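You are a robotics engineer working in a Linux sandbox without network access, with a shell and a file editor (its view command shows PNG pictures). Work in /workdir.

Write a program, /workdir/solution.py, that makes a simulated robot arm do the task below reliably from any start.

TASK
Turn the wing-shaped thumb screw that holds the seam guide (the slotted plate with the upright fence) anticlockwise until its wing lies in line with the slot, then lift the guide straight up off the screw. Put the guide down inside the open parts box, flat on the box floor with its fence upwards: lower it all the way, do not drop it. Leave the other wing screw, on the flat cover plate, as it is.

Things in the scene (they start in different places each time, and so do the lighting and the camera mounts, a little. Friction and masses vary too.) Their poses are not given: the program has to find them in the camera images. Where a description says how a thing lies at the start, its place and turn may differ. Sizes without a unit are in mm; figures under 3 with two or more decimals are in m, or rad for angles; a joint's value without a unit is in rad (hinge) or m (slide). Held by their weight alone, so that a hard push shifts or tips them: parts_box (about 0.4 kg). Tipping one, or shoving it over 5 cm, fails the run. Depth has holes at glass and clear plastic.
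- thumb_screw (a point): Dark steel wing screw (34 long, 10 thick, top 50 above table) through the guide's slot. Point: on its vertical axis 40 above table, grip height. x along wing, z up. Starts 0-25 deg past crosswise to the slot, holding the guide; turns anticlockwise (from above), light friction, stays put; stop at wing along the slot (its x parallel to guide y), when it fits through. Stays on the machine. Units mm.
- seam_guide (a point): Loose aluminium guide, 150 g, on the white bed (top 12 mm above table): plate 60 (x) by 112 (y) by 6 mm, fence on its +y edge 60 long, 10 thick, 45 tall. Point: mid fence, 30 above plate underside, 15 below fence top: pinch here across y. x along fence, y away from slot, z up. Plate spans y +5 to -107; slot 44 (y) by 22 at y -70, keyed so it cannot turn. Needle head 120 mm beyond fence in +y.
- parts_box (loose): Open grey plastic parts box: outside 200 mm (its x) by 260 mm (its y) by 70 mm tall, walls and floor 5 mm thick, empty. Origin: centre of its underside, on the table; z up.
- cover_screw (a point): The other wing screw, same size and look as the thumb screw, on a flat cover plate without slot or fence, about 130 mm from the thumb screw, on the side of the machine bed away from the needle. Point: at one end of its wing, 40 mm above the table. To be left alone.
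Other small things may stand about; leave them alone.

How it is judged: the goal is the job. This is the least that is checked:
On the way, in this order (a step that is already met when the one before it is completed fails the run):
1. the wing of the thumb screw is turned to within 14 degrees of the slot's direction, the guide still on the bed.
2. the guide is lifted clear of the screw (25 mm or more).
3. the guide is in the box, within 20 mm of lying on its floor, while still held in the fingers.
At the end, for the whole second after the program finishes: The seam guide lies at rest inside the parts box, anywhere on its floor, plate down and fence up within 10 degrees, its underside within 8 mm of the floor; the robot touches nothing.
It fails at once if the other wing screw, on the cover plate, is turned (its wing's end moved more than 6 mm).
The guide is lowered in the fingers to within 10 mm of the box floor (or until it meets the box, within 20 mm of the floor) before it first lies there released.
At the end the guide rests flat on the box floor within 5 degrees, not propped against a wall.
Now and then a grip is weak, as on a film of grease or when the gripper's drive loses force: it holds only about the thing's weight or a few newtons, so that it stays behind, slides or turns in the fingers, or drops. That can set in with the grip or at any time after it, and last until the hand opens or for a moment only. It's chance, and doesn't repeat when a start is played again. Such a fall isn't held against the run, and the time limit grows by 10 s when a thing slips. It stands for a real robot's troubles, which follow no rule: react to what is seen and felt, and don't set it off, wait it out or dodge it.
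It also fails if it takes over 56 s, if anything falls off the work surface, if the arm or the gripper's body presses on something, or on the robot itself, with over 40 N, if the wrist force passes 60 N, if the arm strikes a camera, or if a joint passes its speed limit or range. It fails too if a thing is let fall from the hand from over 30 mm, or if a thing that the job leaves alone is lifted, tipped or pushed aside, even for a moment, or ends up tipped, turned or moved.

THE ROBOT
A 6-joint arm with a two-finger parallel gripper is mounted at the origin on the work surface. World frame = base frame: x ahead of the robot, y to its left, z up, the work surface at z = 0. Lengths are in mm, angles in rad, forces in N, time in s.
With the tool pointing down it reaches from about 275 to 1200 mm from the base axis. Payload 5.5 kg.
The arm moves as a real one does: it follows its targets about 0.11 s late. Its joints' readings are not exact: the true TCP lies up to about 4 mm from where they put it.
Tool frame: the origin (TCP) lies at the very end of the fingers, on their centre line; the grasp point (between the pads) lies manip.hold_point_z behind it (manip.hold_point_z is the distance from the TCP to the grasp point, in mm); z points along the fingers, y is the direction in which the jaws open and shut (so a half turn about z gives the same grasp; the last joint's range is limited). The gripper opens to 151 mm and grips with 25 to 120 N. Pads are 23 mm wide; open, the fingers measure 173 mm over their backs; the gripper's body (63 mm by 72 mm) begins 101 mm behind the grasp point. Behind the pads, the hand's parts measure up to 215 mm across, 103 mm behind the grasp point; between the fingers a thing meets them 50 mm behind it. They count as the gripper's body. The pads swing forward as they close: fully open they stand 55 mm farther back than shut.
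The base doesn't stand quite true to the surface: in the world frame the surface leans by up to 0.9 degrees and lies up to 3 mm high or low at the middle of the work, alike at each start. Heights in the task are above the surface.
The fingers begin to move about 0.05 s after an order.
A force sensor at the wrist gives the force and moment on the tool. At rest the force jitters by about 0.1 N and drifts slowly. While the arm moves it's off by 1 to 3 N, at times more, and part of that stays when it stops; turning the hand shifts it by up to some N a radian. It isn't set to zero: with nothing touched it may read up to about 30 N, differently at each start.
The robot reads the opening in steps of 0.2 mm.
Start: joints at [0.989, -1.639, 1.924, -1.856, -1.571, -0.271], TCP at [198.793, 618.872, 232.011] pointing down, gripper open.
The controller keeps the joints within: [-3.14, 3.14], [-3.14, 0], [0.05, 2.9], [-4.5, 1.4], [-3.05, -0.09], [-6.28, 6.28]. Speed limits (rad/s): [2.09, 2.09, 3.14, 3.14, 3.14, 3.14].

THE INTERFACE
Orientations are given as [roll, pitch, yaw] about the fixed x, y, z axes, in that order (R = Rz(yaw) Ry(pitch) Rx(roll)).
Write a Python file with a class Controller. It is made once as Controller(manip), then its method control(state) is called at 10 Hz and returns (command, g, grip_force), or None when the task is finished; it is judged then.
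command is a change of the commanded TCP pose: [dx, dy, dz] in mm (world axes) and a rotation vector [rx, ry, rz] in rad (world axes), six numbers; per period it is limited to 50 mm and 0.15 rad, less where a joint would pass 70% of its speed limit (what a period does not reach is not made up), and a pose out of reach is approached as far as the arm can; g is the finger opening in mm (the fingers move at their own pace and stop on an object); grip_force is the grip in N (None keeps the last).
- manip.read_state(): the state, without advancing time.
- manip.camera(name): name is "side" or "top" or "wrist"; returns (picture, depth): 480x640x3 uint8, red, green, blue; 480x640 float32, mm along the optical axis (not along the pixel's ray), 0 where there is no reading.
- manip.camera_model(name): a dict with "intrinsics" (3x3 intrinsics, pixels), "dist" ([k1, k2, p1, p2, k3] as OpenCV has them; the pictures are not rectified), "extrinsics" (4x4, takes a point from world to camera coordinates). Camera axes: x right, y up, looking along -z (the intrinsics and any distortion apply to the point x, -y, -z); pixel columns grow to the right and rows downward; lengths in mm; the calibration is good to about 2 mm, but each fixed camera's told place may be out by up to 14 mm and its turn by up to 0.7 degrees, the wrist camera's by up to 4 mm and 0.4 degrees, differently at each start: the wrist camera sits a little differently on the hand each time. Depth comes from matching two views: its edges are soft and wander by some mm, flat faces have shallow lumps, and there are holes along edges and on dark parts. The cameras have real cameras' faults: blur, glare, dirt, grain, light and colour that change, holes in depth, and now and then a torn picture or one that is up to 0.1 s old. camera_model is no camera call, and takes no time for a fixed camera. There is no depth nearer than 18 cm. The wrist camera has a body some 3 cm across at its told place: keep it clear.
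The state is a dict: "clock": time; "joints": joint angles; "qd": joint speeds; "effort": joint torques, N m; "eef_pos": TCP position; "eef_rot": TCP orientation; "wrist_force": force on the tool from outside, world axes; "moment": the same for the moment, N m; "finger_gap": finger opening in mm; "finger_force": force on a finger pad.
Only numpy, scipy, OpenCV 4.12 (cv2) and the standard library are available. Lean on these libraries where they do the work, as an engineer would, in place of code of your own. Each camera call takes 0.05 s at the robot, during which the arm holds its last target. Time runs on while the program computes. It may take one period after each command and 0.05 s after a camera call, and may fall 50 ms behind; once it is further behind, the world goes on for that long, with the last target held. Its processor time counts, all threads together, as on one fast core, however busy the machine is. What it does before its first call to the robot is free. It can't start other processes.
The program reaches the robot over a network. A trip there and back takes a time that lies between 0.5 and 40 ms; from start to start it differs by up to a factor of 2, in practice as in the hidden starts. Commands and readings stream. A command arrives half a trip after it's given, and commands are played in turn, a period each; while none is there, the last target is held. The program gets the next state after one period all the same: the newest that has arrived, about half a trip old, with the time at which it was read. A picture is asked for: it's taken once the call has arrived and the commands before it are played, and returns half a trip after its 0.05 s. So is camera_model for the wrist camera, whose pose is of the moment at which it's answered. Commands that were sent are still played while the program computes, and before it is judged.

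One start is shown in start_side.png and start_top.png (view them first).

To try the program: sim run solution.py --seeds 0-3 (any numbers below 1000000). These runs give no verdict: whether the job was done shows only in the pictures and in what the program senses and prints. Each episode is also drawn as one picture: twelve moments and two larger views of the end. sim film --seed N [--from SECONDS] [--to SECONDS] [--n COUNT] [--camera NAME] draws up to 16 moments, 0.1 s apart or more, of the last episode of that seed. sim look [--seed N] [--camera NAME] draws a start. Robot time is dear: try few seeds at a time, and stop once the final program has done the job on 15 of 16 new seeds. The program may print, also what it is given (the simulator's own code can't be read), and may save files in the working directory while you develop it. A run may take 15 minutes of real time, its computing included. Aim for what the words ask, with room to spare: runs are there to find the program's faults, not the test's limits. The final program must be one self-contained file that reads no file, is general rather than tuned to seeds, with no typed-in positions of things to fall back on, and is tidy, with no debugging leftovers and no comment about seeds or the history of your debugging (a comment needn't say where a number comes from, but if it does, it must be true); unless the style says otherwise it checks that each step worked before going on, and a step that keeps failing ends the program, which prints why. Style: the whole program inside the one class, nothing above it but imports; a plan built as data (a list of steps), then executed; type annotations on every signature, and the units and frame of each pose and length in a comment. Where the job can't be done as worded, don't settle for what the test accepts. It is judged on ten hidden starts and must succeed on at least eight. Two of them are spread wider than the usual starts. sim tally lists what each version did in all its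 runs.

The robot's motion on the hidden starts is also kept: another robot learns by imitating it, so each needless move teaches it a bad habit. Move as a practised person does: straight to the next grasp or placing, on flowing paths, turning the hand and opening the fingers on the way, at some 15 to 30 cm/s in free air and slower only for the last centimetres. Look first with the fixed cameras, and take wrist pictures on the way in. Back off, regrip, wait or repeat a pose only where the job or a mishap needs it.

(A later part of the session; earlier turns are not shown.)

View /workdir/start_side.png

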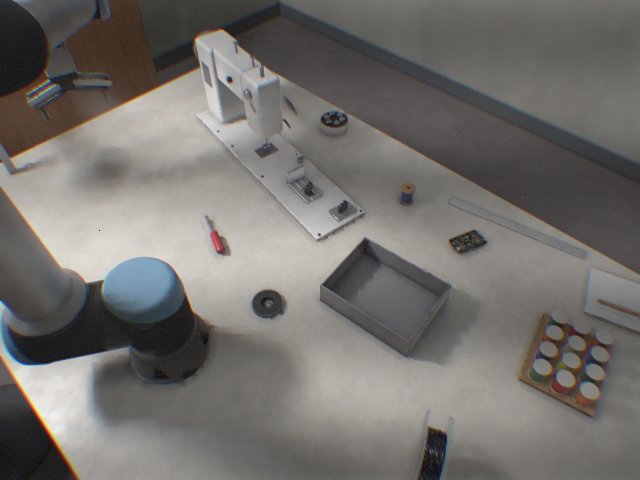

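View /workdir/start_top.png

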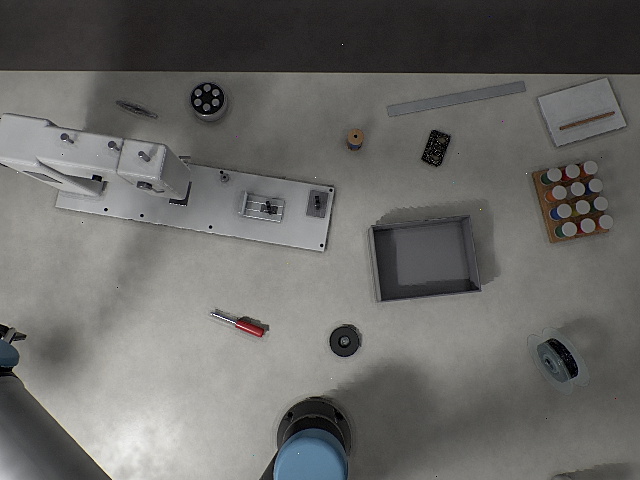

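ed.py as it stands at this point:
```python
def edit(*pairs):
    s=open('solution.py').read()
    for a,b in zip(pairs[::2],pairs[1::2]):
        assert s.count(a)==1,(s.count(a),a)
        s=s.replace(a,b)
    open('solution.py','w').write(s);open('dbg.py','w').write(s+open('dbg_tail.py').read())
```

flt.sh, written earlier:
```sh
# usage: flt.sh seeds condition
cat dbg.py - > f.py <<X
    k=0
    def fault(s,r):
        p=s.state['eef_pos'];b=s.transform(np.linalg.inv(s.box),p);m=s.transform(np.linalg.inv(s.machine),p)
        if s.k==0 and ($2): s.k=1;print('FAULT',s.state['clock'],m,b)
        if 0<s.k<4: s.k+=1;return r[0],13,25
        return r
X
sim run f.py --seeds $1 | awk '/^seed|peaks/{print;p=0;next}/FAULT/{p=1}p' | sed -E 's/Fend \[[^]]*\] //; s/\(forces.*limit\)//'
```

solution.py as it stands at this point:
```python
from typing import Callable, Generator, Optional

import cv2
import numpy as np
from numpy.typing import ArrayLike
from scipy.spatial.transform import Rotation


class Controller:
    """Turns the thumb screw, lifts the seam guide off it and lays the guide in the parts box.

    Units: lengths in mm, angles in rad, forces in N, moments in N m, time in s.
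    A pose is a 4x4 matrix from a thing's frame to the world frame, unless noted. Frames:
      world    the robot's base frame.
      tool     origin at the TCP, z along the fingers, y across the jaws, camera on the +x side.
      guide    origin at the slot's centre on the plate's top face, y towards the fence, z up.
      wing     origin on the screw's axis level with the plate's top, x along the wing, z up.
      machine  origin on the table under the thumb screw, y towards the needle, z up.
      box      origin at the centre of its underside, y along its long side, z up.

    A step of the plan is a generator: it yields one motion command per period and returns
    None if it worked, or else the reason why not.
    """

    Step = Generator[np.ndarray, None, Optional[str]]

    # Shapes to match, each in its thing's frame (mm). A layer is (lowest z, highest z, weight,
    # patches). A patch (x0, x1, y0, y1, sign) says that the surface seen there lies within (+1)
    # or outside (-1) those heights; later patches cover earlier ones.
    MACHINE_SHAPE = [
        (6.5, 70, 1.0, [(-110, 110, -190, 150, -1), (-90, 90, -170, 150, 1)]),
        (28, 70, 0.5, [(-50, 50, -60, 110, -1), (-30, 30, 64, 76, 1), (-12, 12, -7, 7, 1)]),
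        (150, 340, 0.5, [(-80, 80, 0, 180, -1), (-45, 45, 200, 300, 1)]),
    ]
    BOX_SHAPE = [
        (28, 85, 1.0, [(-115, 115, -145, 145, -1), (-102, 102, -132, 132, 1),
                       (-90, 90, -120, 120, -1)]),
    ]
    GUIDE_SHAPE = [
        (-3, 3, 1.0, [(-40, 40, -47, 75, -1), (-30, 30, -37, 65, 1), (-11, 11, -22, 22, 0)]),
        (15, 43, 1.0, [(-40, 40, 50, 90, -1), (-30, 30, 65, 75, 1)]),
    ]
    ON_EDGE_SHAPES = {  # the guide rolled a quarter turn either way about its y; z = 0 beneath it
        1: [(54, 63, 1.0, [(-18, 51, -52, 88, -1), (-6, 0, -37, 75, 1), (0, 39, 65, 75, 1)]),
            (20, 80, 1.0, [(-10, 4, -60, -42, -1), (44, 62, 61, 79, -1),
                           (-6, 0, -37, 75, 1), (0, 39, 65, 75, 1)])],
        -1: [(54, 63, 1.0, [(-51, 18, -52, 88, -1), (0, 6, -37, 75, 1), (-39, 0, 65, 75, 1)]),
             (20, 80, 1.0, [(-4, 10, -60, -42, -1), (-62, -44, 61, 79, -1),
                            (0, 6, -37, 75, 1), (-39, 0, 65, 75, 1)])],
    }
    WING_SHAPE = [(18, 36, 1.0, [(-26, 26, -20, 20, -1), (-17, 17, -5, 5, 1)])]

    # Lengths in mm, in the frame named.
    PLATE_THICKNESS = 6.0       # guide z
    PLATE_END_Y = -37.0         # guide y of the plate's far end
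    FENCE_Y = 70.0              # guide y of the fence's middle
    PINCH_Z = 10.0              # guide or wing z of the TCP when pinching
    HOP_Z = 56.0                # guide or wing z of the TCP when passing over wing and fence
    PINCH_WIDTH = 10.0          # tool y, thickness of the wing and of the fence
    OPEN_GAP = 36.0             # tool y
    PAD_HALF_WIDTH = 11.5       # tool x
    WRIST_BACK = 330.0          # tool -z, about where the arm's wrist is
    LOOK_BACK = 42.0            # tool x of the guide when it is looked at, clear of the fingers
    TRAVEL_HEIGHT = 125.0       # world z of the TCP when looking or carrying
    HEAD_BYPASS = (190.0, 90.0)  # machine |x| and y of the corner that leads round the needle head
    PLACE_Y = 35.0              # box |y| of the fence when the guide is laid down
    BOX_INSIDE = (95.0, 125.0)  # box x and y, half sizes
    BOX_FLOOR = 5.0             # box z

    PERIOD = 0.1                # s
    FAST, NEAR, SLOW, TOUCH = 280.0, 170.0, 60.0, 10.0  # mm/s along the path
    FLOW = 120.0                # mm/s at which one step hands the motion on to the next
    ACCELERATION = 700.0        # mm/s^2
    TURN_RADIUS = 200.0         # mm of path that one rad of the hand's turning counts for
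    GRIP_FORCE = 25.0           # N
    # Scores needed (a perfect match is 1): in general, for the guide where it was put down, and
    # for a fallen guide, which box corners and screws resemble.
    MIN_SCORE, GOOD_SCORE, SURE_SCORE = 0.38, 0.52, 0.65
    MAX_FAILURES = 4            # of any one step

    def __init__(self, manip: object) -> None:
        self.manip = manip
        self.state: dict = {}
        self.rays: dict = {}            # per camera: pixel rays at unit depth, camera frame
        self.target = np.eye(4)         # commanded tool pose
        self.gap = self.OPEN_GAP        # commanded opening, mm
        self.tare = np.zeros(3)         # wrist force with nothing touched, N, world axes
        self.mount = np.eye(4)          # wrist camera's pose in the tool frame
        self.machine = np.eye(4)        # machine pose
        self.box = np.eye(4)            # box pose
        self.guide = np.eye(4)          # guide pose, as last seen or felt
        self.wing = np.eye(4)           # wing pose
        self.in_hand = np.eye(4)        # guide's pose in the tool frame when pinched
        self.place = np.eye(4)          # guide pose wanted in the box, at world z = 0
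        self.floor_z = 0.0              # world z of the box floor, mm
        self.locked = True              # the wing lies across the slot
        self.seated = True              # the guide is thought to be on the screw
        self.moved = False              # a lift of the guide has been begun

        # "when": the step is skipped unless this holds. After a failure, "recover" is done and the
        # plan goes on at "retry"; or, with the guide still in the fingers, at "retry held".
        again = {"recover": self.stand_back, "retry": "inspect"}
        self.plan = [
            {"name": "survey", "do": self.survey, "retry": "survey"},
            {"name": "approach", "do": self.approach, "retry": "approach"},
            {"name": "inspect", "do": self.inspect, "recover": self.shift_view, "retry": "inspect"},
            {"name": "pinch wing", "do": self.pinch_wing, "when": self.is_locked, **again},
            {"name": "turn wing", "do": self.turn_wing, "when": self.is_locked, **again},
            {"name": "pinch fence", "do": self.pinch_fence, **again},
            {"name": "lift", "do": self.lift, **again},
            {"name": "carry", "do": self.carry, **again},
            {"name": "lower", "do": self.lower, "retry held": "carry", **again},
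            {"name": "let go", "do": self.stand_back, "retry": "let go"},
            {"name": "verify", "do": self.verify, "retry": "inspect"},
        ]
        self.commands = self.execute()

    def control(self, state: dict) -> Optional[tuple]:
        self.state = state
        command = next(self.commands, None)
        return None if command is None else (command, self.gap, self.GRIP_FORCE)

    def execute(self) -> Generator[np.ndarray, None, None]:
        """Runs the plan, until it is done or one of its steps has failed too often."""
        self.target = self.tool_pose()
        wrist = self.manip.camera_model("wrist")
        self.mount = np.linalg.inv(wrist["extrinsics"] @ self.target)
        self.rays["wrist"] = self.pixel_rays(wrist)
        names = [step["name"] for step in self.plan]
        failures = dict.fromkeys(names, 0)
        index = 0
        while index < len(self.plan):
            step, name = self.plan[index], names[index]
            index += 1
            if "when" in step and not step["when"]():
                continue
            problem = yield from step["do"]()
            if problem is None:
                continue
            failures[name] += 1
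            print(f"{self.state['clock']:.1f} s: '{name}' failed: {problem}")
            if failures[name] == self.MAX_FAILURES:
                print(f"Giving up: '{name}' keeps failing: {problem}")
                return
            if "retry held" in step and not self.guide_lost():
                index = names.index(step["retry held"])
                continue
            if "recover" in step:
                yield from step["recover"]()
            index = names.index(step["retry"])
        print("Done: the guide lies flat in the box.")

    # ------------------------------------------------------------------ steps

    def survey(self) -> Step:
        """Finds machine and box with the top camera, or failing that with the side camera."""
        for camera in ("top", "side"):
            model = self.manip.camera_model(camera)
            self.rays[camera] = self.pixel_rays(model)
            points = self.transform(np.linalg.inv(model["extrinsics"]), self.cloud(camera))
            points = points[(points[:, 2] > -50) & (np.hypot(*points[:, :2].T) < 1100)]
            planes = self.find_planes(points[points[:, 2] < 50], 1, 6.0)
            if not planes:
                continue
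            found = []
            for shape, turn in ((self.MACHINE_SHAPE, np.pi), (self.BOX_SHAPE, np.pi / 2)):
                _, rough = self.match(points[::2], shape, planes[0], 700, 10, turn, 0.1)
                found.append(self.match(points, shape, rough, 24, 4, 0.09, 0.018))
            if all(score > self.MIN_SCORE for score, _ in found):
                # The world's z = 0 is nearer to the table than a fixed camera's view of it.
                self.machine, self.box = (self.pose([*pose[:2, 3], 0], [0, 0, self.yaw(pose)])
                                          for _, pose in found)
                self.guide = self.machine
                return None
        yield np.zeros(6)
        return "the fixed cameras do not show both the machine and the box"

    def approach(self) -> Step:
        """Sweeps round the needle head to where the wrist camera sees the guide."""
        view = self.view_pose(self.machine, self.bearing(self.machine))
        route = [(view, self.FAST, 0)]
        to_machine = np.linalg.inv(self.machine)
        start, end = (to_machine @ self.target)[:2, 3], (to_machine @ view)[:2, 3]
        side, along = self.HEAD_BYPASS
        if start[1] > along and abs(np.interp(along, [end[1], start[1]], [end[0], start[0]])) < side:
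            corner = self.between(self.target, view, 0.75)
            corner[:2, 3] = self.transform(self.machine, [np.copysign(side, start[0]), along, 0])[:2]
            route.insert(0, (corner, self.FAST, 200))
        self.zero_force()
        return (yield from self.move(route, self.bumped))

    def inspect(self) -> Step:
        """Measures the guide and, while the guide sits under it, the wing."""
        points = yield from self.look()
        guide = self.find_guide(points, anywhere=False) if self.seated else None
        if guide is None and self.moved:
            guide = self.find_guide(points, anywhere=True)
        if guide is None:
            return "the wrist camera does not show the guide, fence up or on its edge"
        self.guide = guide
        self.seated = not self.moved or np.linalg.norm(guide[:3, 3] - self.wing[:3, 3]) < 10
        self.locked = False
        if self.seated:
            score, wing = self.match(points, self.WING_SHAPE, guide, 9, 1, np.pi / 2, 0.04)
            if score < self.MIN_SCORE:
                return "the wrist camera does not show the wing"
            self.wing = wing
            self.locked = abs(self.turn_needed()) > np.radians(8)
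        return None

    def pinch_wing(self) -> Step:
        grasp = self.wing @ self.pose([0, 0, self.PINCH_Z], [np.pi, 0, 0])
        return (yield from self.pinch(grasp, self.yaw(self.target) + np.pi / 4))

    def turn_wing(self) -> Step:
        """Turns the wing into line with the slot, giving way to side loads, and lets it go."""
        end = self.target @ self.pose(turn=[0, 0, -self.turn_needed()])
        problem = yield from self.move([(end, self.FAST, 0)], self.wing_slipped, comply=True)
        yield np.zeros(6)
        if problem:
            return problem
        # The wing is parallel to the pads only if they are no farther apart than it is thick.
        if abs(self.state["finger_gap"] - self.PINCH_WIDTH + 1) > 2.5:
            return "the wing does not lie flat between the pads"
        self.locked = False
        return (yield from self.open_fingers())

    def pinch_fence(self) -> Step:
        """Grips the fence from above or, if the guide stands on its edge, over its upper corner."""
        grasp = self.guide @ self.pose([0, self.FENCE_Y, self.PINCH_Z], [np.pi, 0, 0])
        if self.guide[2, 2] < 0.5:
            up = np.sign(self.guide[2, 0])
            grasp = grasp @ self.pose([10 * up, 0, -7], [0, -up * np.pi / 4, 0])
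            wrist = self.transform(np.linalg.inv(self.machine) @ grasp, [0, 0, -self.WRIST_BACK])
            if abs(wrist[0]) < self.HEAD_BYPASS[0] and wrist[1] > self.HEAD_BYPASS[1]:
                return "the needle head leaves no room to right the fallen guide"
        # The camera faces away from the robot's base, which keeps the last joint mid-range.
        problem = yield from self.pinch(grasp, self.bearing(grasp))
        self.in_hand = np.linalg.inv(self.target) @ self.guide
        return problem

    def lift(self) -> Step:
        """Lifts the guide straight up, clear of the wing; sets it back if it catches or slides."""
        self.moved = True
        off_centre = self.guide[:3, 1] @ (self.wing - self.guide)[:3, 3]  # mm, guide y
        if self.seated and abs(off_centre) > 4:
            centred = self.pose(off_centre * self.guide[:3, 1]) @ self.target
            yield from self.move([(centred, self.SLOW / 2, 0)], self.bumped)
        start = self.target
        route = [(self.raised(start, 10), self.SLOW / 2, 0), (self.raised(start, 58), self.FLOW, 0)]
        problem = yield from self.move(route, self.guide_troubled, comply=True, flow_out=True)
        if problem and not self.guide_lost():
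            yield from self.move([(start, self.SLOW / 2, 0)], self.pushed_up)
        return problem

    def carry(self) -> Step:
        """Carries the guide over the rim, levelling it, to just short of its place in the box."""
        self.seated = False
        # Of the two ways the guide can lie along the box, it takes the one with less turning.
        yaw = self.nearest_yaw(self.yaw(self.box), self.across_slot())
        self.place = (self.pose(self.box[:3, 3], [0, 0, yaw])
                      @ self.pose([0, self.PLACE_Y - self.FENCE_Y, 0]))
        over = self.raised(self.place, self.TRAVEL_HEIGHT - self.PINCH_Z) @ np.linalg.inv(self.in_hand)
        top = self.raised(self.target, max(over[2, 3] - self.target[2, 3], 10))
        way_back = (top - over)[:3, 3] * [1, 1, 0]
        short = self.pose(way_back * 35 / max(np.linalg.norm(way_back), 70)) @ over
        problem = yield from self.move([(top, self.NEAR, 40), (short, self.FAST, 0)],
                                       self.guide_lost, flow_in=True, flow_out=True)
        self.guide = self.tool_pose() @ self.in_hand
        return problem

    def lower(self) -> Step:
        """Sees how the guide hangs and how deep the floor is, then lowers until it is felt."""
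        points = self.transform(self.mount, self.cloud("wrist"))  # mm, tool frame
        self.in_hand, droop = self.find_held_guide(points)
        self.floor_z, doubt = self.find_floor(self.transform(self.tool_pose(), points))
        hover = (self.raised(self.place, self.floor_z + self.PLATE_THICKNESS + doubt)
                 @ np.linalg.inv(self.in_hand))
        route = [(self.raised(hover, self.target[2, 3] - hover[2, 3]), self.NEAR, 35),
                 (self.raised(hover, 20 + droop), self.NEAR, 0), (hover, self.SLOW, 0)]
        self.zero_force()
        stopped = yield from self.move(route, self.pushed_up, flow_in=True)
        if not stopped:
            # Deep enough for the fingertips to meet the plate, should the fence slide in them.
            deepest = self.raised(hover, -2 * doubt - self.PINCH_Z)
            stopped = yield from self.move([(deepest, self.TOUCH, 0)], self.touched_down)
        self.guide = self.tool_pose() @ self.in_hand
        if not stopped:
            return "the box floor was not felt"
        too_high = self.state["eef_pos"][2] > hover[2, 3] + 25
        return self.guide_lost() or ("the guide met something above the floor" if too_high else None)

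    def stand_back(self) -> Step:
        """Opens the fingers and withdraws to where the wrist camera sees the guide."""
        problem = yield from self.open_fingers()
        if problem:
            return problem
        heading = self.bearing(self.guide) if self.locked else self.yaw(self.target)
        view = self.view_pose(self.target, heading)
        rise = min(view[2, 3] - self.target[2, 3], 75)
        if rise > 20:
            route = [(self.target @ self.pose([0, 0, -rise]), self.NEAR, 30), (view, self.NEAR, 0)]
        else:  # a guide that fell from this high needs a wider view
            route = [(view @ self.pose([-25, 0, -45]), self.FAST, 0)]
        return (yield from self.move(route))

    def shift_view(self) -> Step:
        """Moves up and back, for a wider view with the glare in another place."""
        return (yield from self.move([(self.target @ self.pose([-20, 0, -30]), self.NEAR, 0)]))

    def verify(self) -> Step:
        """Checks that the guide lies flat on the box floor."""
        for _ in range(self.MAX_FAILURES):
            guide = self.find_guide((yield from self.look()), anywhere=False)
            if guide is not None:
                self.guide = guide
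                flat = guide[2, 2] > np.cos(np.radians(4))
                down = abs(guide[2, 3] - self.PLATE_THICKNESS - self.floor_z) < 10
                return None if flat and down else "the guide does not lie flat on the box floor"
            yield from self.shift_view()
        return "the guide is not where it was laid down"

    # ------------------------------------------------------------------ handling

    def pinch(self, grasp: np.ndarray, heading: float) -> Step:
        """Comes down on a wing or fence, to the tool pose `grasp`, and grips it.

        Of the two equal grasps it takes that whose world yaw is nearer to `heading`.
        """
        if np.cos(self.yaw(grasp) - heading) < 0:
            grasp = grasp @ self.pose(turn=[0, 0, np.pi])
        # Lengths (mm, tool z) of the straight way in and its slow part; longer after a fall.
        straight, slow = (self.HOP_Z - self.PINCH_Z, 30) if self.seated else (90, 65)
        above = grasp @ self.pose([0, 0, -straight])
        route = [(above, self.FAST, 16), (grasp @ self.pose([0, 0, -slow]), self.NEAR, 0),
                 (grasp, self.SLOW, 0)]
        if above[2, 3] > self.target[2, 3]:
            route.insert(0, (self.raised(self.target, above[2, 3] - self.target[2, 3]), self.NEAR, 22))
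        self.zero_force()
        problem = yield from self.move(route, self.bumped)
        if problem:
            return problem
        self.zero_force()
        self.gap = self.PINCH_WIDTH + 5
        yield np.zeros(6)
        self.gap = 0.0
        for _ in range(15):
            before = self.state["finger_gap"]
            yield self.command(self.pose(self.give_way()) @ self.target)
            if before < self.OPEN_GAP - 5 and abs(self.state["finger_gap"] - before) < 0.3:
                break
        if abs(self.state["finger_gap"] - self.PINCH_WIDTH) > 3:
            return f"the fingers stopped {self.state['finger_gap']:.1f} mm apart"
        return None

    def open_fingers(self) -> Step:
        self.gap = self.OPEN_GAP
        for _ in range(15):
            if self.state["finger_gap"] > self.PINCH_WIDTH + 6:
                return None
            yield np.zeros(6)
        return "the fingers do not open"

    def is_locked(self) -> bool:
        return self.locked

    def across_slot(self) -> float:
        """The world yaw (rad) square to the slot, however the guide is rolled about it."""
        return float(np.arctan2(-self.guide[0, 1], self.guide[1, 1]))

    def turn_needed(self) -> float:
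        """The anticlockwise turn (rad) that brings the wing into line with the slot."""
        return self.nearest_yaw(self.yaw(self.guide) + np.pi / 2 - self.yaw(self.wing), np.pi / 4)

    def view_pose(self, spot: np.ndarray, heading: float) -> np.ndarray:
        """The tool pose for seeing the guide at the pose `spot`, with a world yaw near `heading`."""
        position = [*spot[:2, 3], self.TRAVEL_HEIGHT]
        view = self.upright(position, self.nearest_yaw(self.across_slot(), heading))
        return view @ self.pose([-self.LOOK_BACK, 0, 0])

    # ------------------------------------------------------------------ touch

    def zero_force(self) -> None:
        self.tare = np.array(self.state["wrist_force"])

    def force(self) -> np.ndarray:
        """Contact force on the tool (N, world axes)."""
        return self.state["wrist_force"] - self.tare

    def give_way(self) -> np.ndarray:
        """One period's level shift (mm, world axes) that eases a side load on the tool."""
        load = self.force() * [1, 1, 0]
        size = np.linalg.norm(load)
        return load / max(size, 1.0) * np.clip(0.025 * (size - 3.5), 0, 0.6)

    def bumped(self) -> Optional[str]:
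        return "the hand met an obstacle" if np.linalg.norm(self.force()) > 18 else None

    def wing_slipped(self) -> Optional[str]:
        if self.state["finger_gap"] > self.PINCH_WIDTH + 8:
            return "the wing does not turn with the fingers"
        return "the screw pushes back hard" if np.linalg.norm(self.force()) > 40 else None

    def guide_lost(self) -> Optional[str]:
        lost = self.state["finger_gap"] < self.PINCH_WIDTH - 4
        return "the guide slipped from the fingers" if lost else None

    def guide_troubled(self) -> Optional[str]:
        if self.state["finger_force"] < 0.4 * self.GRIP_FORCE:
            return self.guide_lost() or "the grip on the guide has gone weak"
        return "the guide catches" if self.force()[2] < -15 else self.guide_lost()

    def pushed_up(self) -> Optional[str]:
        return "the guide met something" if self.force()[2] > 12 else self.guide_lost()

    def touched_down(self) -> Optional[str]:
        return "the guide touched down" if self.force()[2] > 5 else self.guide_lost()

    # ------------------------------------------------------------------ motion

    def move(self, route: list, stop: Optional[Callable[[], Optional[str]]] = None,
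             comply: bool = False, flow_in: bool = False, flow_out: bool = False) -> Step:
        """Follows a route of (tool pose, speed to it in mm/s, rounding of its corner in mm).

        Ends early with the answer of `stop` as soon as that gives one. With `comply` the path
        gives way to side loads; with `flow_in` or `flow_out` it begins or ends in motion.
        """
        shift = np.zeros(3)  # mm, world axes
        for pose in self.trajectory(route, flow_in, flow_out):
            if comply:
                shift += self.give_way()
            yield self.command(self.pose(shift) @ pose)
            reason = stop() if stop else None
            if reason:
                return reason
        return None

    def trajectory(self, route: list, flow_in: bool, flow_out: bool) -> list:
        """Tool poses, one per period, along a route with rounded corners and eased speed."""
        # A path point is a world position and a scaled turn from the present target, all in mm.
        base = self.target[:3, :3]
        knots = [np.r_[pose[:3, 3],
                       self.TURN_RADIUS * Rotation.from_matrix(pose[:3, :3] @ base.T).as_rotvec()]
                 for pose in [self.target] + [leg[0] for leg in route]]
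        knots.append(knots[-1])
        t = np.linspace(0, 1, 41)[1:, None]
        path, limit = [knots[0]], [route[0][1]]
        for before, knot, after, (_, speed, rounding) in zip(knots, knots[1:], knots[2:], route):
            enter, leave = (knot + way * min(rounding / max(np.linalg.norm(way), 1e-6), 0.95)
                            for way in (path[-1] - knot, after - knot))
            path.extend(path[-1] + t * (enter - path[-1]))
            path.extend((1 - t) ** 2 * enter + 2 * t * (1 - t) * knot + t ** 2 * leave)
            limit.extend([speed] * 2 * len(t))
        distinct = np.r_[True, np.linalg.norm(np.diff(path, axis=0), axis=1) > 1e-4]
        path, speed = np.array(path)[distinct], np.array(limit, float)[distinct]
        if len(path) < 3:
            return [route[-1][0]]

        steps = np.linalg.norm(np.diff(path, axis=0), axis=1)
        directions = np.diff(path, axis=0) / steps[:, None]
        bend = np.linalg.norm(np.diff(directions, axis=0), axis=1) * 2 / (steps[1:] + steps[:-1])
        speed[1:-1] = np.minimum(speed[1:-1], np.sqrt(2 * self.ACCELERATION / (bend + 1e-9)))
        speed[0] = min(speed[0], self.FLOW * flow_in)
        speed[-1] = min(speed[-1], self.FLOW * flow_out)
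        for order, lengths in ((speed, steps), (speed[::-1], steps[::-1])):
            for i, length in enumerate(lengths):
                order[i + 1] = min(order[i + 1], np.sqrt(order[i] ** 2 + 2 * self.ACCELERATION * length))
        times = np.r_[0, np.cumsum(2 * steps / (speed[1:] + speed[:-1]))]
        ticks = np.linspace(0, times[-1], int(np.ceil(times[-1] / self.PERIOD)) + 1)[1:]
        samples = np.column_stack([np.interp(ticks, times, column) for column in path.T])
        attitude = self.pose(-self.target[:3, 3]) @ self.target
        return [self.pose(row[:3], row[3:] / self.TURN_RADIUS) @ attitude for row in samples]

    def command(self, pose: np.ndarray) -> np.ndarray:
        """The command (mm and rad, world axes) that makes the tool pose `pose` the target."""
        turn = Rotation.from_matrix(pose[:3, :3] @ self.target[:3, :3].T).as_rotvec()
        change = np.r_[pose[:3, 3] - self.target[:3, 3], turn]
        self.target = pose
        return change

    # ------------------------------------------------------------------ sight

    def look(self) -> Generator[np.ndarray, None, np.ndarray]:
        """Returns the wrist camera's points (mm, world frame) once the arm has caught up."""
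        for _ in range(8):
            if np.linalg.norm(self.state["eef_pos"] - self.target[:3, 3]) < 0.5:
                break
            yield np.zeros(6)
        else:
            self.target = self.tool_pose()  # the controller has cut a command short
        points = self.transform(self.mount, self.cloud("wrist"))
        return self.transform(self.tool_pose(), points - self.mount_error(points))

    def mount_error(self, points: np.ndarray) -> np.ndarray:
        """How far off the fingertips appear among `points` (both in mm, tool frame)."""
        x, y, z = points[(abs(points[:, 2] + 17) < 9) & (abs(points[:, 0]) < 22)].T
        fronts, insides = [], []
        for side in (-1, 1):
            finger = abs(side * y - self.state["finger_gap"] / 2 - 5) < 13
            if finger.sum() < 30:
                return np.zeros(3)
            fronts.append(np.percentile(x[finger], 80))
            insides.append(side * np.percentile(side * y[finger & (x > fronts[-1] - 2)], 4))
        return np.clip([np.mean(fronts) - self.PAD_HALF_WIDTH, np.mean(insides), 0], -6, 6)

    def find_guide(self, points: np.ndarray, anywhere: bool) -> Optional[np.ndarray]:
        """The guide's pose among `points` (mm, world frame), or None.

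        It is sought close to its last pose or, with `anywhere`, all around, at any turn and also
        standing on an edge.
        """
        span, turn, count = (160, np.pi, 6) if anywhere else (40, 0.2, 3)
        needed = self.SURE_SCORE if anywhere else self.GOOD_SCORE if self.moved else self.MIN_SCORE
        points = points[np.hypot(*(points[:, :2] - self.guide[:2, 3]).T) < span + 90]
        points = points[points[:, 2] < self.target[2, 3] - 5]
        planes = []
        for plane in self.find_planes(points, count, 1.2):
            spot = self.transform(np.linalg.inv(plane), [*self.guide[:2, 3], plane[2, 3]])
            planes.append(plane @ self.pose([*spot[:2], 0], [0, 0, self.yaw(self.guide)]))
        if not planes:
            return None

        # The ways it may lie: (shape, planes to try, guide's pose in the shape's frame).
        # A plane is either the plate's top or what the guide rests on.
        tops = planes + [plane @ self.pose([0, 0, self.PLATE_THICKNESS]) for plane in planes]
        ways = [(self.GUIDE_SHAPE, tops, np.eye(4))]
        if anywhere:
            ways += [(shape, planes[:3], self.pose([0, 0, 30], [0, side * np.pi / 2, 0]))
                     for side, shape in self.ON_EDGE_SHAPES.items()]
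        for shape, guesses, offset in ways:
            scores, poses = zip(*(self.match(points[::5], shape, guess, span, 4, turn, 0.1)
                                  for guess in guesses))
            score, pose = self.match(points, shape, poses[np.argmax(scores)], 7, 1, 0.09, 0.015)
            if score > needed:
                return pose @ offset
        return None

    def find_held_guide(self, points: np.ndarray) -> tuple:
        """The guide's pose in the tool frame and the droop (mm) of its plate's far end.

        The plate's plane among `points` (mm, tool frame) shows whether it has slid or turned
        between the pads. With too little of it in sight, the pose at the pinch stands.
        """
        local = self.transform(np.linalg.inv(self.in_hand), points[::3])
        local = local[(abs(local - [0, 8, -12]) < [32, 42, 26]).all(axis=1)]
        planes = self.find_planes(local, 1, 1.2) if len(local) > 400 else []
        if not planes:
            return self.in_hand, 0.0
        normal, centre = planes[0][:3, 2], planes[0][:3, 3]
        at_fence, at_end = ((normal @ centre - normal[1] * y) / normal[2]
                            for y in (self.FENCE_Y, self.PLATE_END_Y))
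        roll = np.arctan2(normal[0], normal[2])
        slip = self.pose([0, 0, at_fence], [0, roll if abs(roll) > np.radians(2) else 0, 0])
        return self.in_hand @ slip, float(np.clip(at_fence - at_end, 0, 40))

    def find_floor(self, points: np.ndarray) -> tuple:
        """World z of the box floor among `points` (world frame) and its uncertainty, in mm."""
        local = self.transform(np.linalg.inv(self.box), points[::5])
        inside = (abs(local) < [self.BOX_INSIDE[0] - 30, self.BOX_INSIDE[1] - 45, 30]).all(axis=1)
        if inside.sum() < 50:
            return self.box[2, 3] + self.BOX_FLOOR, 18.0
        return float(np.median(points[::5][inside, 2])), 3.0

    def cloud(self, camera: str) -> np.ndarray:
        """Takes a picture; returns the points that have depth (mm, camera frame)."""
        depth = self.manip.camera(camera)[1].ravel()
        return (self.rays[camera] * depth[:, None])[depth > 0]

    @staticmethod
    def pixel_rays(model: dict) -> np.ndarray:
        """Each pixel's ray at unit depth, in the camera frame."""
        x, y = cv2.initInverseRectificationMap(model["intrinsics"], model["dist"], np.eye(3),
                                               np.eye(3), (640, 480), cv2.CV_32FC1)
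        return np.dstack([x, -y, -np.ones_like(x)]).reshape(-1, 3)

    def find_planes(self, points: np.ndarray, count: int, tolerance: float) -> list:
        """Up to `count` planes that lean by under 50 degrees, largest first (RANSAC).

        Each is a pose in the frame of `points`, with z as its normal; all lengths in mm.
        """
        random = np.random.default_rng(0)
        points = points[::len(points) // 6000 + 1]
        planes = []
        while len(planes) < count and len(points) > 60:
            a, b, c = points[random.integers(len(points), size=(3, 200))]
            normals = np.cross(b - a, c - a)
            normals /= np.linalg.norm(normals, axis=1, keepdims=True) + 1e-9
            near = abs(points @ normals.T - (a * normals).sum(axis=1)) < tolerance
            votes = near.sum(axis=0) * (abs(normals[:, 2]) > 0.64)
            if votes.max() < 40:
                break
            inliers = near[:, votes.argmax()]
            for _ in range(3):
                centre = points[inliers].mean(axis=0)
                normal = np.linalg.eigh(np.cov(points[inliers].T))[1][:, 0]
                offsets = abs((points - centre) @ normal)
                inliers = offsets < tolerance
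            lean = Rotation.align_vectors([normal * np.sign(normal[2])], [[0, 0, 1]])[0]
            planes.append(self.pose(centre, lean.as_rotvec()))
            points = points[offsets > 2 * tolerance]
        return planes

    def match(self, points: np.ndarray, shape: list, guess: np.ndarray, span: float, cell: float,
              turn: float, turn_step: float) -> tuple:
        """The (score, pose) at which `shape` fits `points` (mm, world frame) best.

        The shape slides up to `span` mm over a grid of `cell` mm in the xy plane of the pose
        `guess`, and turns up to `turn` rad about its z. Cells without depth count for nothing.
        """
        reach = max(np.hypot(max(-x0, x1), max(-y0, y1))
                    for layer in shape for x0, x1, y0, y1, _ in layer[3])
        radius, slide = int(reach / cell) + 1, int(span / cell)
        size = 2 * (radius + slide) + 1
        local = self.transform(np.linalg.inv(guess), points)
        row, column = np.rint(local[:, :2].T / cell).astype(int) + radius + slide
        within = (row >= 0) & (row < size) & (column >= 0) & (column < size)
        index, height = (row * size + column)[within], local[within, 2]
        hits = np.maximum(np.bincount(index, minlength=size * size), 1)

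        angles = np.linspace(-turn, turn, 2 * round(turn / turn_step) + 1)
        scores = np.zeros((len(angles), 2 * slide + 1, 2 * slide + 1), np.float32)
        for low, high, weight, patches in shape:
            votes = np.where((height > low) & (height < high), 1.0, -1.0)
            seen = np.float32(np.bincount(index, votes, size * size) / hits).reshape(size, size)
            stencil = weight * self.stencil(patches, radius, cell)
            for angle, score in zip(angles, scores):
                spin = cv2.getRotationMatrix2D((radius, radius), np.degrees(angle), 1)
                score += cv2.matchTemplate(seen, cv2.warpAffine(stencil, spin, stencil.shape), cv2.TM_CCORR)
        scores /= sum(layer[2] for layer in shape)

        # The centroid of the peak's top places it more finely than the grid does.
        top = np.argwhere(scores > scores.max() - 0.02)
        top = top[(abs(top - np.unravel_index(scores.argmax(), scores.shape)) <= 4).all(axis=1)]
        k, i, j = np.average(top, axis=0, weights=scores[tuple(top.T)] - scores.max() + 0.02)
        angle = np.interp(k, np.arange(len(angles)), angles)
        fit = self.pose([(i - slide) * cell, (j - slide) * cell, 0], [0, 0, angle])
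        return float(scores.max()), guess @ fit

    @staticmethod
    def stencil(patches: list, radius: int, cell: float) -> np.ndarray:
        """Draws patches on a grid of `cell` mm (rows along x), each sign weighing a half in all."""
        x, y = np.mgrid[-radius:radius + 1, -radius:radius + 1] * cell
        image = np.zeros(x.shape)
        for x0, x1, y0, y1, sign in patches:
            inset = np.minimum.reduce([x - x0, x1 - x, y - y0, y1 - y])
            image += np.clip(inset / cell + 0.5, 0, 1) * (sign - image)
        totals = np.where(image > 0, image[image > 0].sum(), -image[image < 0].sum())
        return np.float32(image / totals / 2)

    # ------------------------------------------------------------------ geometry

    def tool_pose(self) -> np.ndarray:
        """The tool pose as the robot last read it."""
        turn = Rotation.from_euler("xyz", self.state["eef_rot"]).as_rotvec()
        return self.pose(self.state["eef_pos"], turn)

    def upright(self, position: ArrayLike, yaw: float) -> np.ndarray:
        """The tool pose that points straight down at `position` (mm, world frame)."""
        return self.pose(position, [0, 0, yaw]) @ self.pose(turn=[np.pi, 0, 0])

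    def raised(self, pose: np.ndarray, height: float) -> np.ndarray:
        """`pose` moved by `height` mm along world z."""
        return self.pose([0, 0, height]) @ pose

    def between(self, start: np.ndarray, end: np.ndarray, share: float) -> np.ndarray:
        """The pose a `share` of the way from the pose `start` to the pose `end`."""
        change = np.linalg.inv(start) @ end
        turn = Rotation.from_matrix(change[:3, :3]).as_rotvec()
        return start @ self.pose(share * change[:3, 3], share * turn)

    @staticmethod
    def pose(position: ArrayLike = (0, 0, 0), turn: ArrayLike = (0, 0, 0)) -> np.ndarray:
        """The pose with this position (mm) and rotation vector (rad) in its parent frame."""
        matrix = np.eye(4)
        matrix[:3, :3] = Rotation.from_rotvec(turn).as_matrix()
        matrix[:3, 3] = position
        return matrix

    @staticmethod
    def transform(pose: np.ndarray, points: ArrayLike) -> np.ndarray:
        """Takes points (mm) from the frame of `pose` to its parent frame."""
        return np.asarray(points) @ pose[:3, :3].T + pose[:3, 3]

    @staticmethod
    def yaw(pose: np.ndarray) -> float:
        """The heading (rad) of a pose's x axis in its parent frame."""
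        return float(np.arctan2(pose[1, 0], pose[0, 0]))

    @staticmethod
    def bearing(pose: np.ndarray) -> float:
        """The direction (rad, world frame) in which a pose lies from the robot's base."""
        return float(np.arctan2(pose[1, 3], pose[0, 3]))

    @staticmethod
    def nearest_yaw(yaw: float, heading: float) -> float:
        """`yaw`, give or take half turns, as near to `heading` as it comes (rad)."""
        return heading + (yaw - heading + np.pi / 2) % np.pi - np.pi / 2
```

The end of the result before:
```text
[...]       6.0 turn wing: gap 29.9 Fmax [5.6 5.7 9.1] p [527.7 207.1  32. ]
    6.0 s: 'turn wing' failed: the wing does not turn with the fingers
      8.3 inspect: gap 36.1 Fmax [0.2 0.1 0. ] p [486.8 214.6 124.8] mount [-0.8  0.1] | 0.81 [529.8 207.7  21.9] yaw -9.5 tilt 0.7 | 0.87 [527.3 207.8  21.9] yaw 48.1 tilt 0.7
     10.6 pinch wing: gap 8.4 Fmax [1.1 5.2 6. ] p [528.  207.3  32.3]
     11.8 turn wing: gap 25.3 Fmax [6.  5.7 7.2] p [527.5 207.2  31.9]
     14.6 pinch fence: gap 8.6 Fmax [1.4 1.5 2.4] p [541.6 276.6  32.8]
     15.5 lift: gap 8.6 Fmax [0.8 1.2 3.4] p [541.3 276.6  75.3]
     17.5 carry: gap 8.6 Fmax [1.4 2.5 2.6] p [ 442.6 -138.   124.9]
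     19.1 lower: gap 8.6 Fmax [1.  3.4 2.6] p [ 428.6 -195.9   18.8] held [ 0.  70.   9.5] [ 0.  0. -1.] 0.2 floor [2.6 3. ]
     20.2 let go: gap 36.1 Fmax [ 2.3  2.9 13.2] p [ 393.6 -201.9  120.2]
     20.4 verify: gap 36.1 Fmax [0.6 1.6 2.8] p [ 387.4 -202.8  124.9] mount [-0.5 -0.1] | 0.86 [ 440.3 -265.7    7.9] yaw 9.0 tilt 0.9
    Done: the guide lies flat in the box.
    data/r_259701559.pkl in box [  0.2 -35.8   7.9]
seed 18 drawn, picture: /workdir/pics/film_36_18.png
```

```bash
cd /workdir; python3 - <<'E'
from ed import edit
edit('''self.state["finger_gap"] < self.PINCH_WIDTH - 4
''','''self.state["finger_gap"] < self.PINCH_WIDTH - 4 or self.state["finger_force"] < 0.3
''',
'''(self.raised(hover, 20 + droop), self.NEAR, 0)''','''(self.raised(hover, 20 + droop), self.FLOW, 0)''',
'''self.pushed_up, flow_in=True)''','''self.pushed_up, brake=True, flow_in=True)''',
'''        problem = yield from self.move(route, self.bumped)
''','''        problem = yield from self.move(route, self.bumped, brake=True)
''',
'''             comply: bool = False, flow_in: bool = False, flow_out: bool = False) -> Step:''','''             brake: bool = False, comply: bool = False,
             flow_in: bool = False, flow_out: bool = False) -> Step:''',
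'''as soon as that gives one. With `comply` the path
        gives way to side loads; with `flow_in` or `flow_out` it begins or ends in motion.''','''as soon as that gives one; `brake` then calls off
        what the arm still lags behind its target. With `comply` the path gives way to side
        loads; with `flow_in` or `flow_out` it begins or ends in motion.''',
'''            if reason:
''','''            if reason:
                if brake:
                    yield self.command(self.tool_pose())
''',
'''        hover = (self.raised(''','''        doubt += 1.5 * abs(self.target[2, 3] - self.state["eef_pos"][2])  # the hand may be rising
        hover = (self.raised(''',
'''        needed = self.SURE_SCORE if anywhere else self.GOOD_SCORE if self.moved else self.MIN_SCORE
''','',
'''            if score > needed:
                return pose @ offset
        return None
''','''            needed = self.GOOD_SCORE if self.moved else self.MIN_SCORE
            if anywhere and self.near_look_alike(pose @ offset):
                needed = self.SURE_SCORE
            if score > needed:
                return pose @ offset
        return None

    def near_look_alike(self, guide: np.ndarray) -> bool:
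        """Whether the guide pose puts the fence where a box wall or a wing screw may be."""
        fence = self.transform(guide, [0, self.FENCE_Y, 0])  # mm, world frame
        from_wall = (abs(self.transform(np.linalg.inv(self.box), fence)[:2]) - self.BOX_INSIDE).max()
        from_screws = self.transform(np.linalg.inv(self.machine), fence)[:2] - self.SCREWS
        return bool(abs(from_wall) < 35 or np.linalg.norm(from_screws, axis=1).min() < 45)
''',
'''    PLACE_Y =''','''    SCREWS = ((0.0, 0.0), (30.0, -128.0))  # machine x and y of the thumb and the cover screw
    PLACE_Y =''',
'''for the guide where it was put down, and
    # for a fallen guide, which box corners and screws resemble.''','''for a guide that has been handled, and
    # for a fallen guide found at a box wall or a screw, which resemble its fence.''')
E
bash flt.sh 15 "s.cur=='carry' and m[1]<-70"; bash flt.sh 17 "s.cur=='lower' and p[2]<100"
```

```text
seed 15: ran (29.21 s, 2.13 s of it while the program computed)
  peaks : {'wrist_N': 14.52, 'joint_speed': 0.7}
    FAULT 11.5333 [  6.1 -81.5 124.9] [ 45.8 301.4 124.9]
     11.6 carry: gap 11.2 Fmax [0.8 2.2 2.2] p [548.   33.5 124.9]
    11.6 s: 'carry' failed: the guide slipped from the fingers
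     12.9 inspect: gap 36.1 Fmax [0.6 0.6 1.4] p [475.7   4.1 170. ] mount [ 2.2 -4.8] | 0.42 [532.3 -79.2   1. ] yaw -20.8 tilt 1.1 | 0.37 [ 554.8 -119.     0.1] yaw 99.7 tilt 1.1 | 0.49 [485.3 -82.9  15. ] yaw -15.6 tilt 0.9
    12.9 s: 'inspect' failed: the wrist camera does not show the guide, fence up or on its edge
     14.6 inspect: gap 36.1 Fmax [0.5 0.3 1.4] p [455.7   6.  200. ] mount [ 2.  -4.4] | 0.43 [530.1 -80.3   0.9] yaw -17.4 tilt 1.0 | 0.46 [498.1 -36.6  10.8] yaw 166.4 tilt 2.2 | 0.55 [487.5 -79.8   9.3] yaw -13.3 tilt 2.2
     18.1 pinch fence: gap 7.2 Fmax [3.2 3.2 2.5] p [488.4  -6.7  68.7]
     19.0 lift: gap 7.2 Fmax [1.2 1.2 2.6] p [488.2  -6.6 111.9]
     20.6 carry: gap 7.2 Fmax [2.3 1.2 3.2] p [ 512.8 -158.9  148.2]
     24.8 lower: gap 7.2 Fmax [3.1 2.5 1.9] p [ 523.5 -203.8   45.3] held [ 8.4 70.  22.5] [-0.8  0.  -0.6] 0.0 floor [3.3 3. ]
     27.0 let go: gap 36.1 Fmax [ 5.6  1.6 12.7] p [ 484.9 -204.2  139.9]
     27.8 verify: gap 36.1 Fmax [3.4 1.3 3. ] p [ 481.6 -204.3  141.5] mount [ 1.7 -4.5] | 0.83 [ 489.7 -267.6    9.8] yaw -5.2 tilt 1.1
    Done: the guide lies flat in the box.
    data/r_450236372.pkl in box [-20.2 -25.8   9.8]
seed 15 drawn, picture: /workdir/pics/film_37_15.png
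seed 17: ran (27.3 s, 1.02 s of it while the program computed)
  peaks : {'wrist_N': 23.08, 'joint_speed': 0.46}
    FAULT 16.8833 [ -70.4 -367.4   91.2] [ 0.1 35.7 91.2]
     17.1 lower: gap 12.9 Fmax [2.5 2.5 3.3] p [ 371.5 -247.7   69.1] held [-0.  70.  10.4] [ 0.  0. -1.] 0.0 floor [2.8 3. ]
    17.1 s: 'lower' failed: the guide slipped from the fingers
     18.3 inspect: gap 36.1 Fmax [0.8 1.6 3.3] p [ 330.6 -240.5  125. ] mount [ 3.7 -0.8] | 0.81 [ 348.  -327.5    7.6] yaw 8.3 tilt 0.5
     21.1 pinch fence: gap 8.8 Fmax [0.8 0.9 3. ] p [ 338.1 -258.4   17.5]
     22.0 lift: gap 8.8 Fmax [0.7 0.7 4.8] p [ 337.9 -258.1   60.9]
     22.7 carry: gap 8.8 Fmax [0.6 0.9 2.4] p [ 350.2 -254.5  124.8]
     24.4 lower: gap 8.8 Fmax [2.3 1.1 2. ] p [ 371.8 -248.1   17.6] held [-0.  70.   8.7] [-0.  0. -1.] 0.8 floor [2.5 3. ]
     25.6 let go: gap 36.1 Fmax [ 1.9  2.6 14.5] p [ 336.1 -241.8  120.5]
     25.9 verify: gap 36.1 Fmax [1.1 0.5 2.8] p [ 330.5 -240.7  124.9] mount [ 4.  -1.3] | 0.86 [ 358.7 -318.3    8.1] yaw -10.1 tilt 0.8
    Done: the guide lies flat in the box.
    data/r_289187329.pkl in box [ -0.4 -36.6   8.1]
seed 17 drawn, picture: /workdir/pics/film_38_17.png
```

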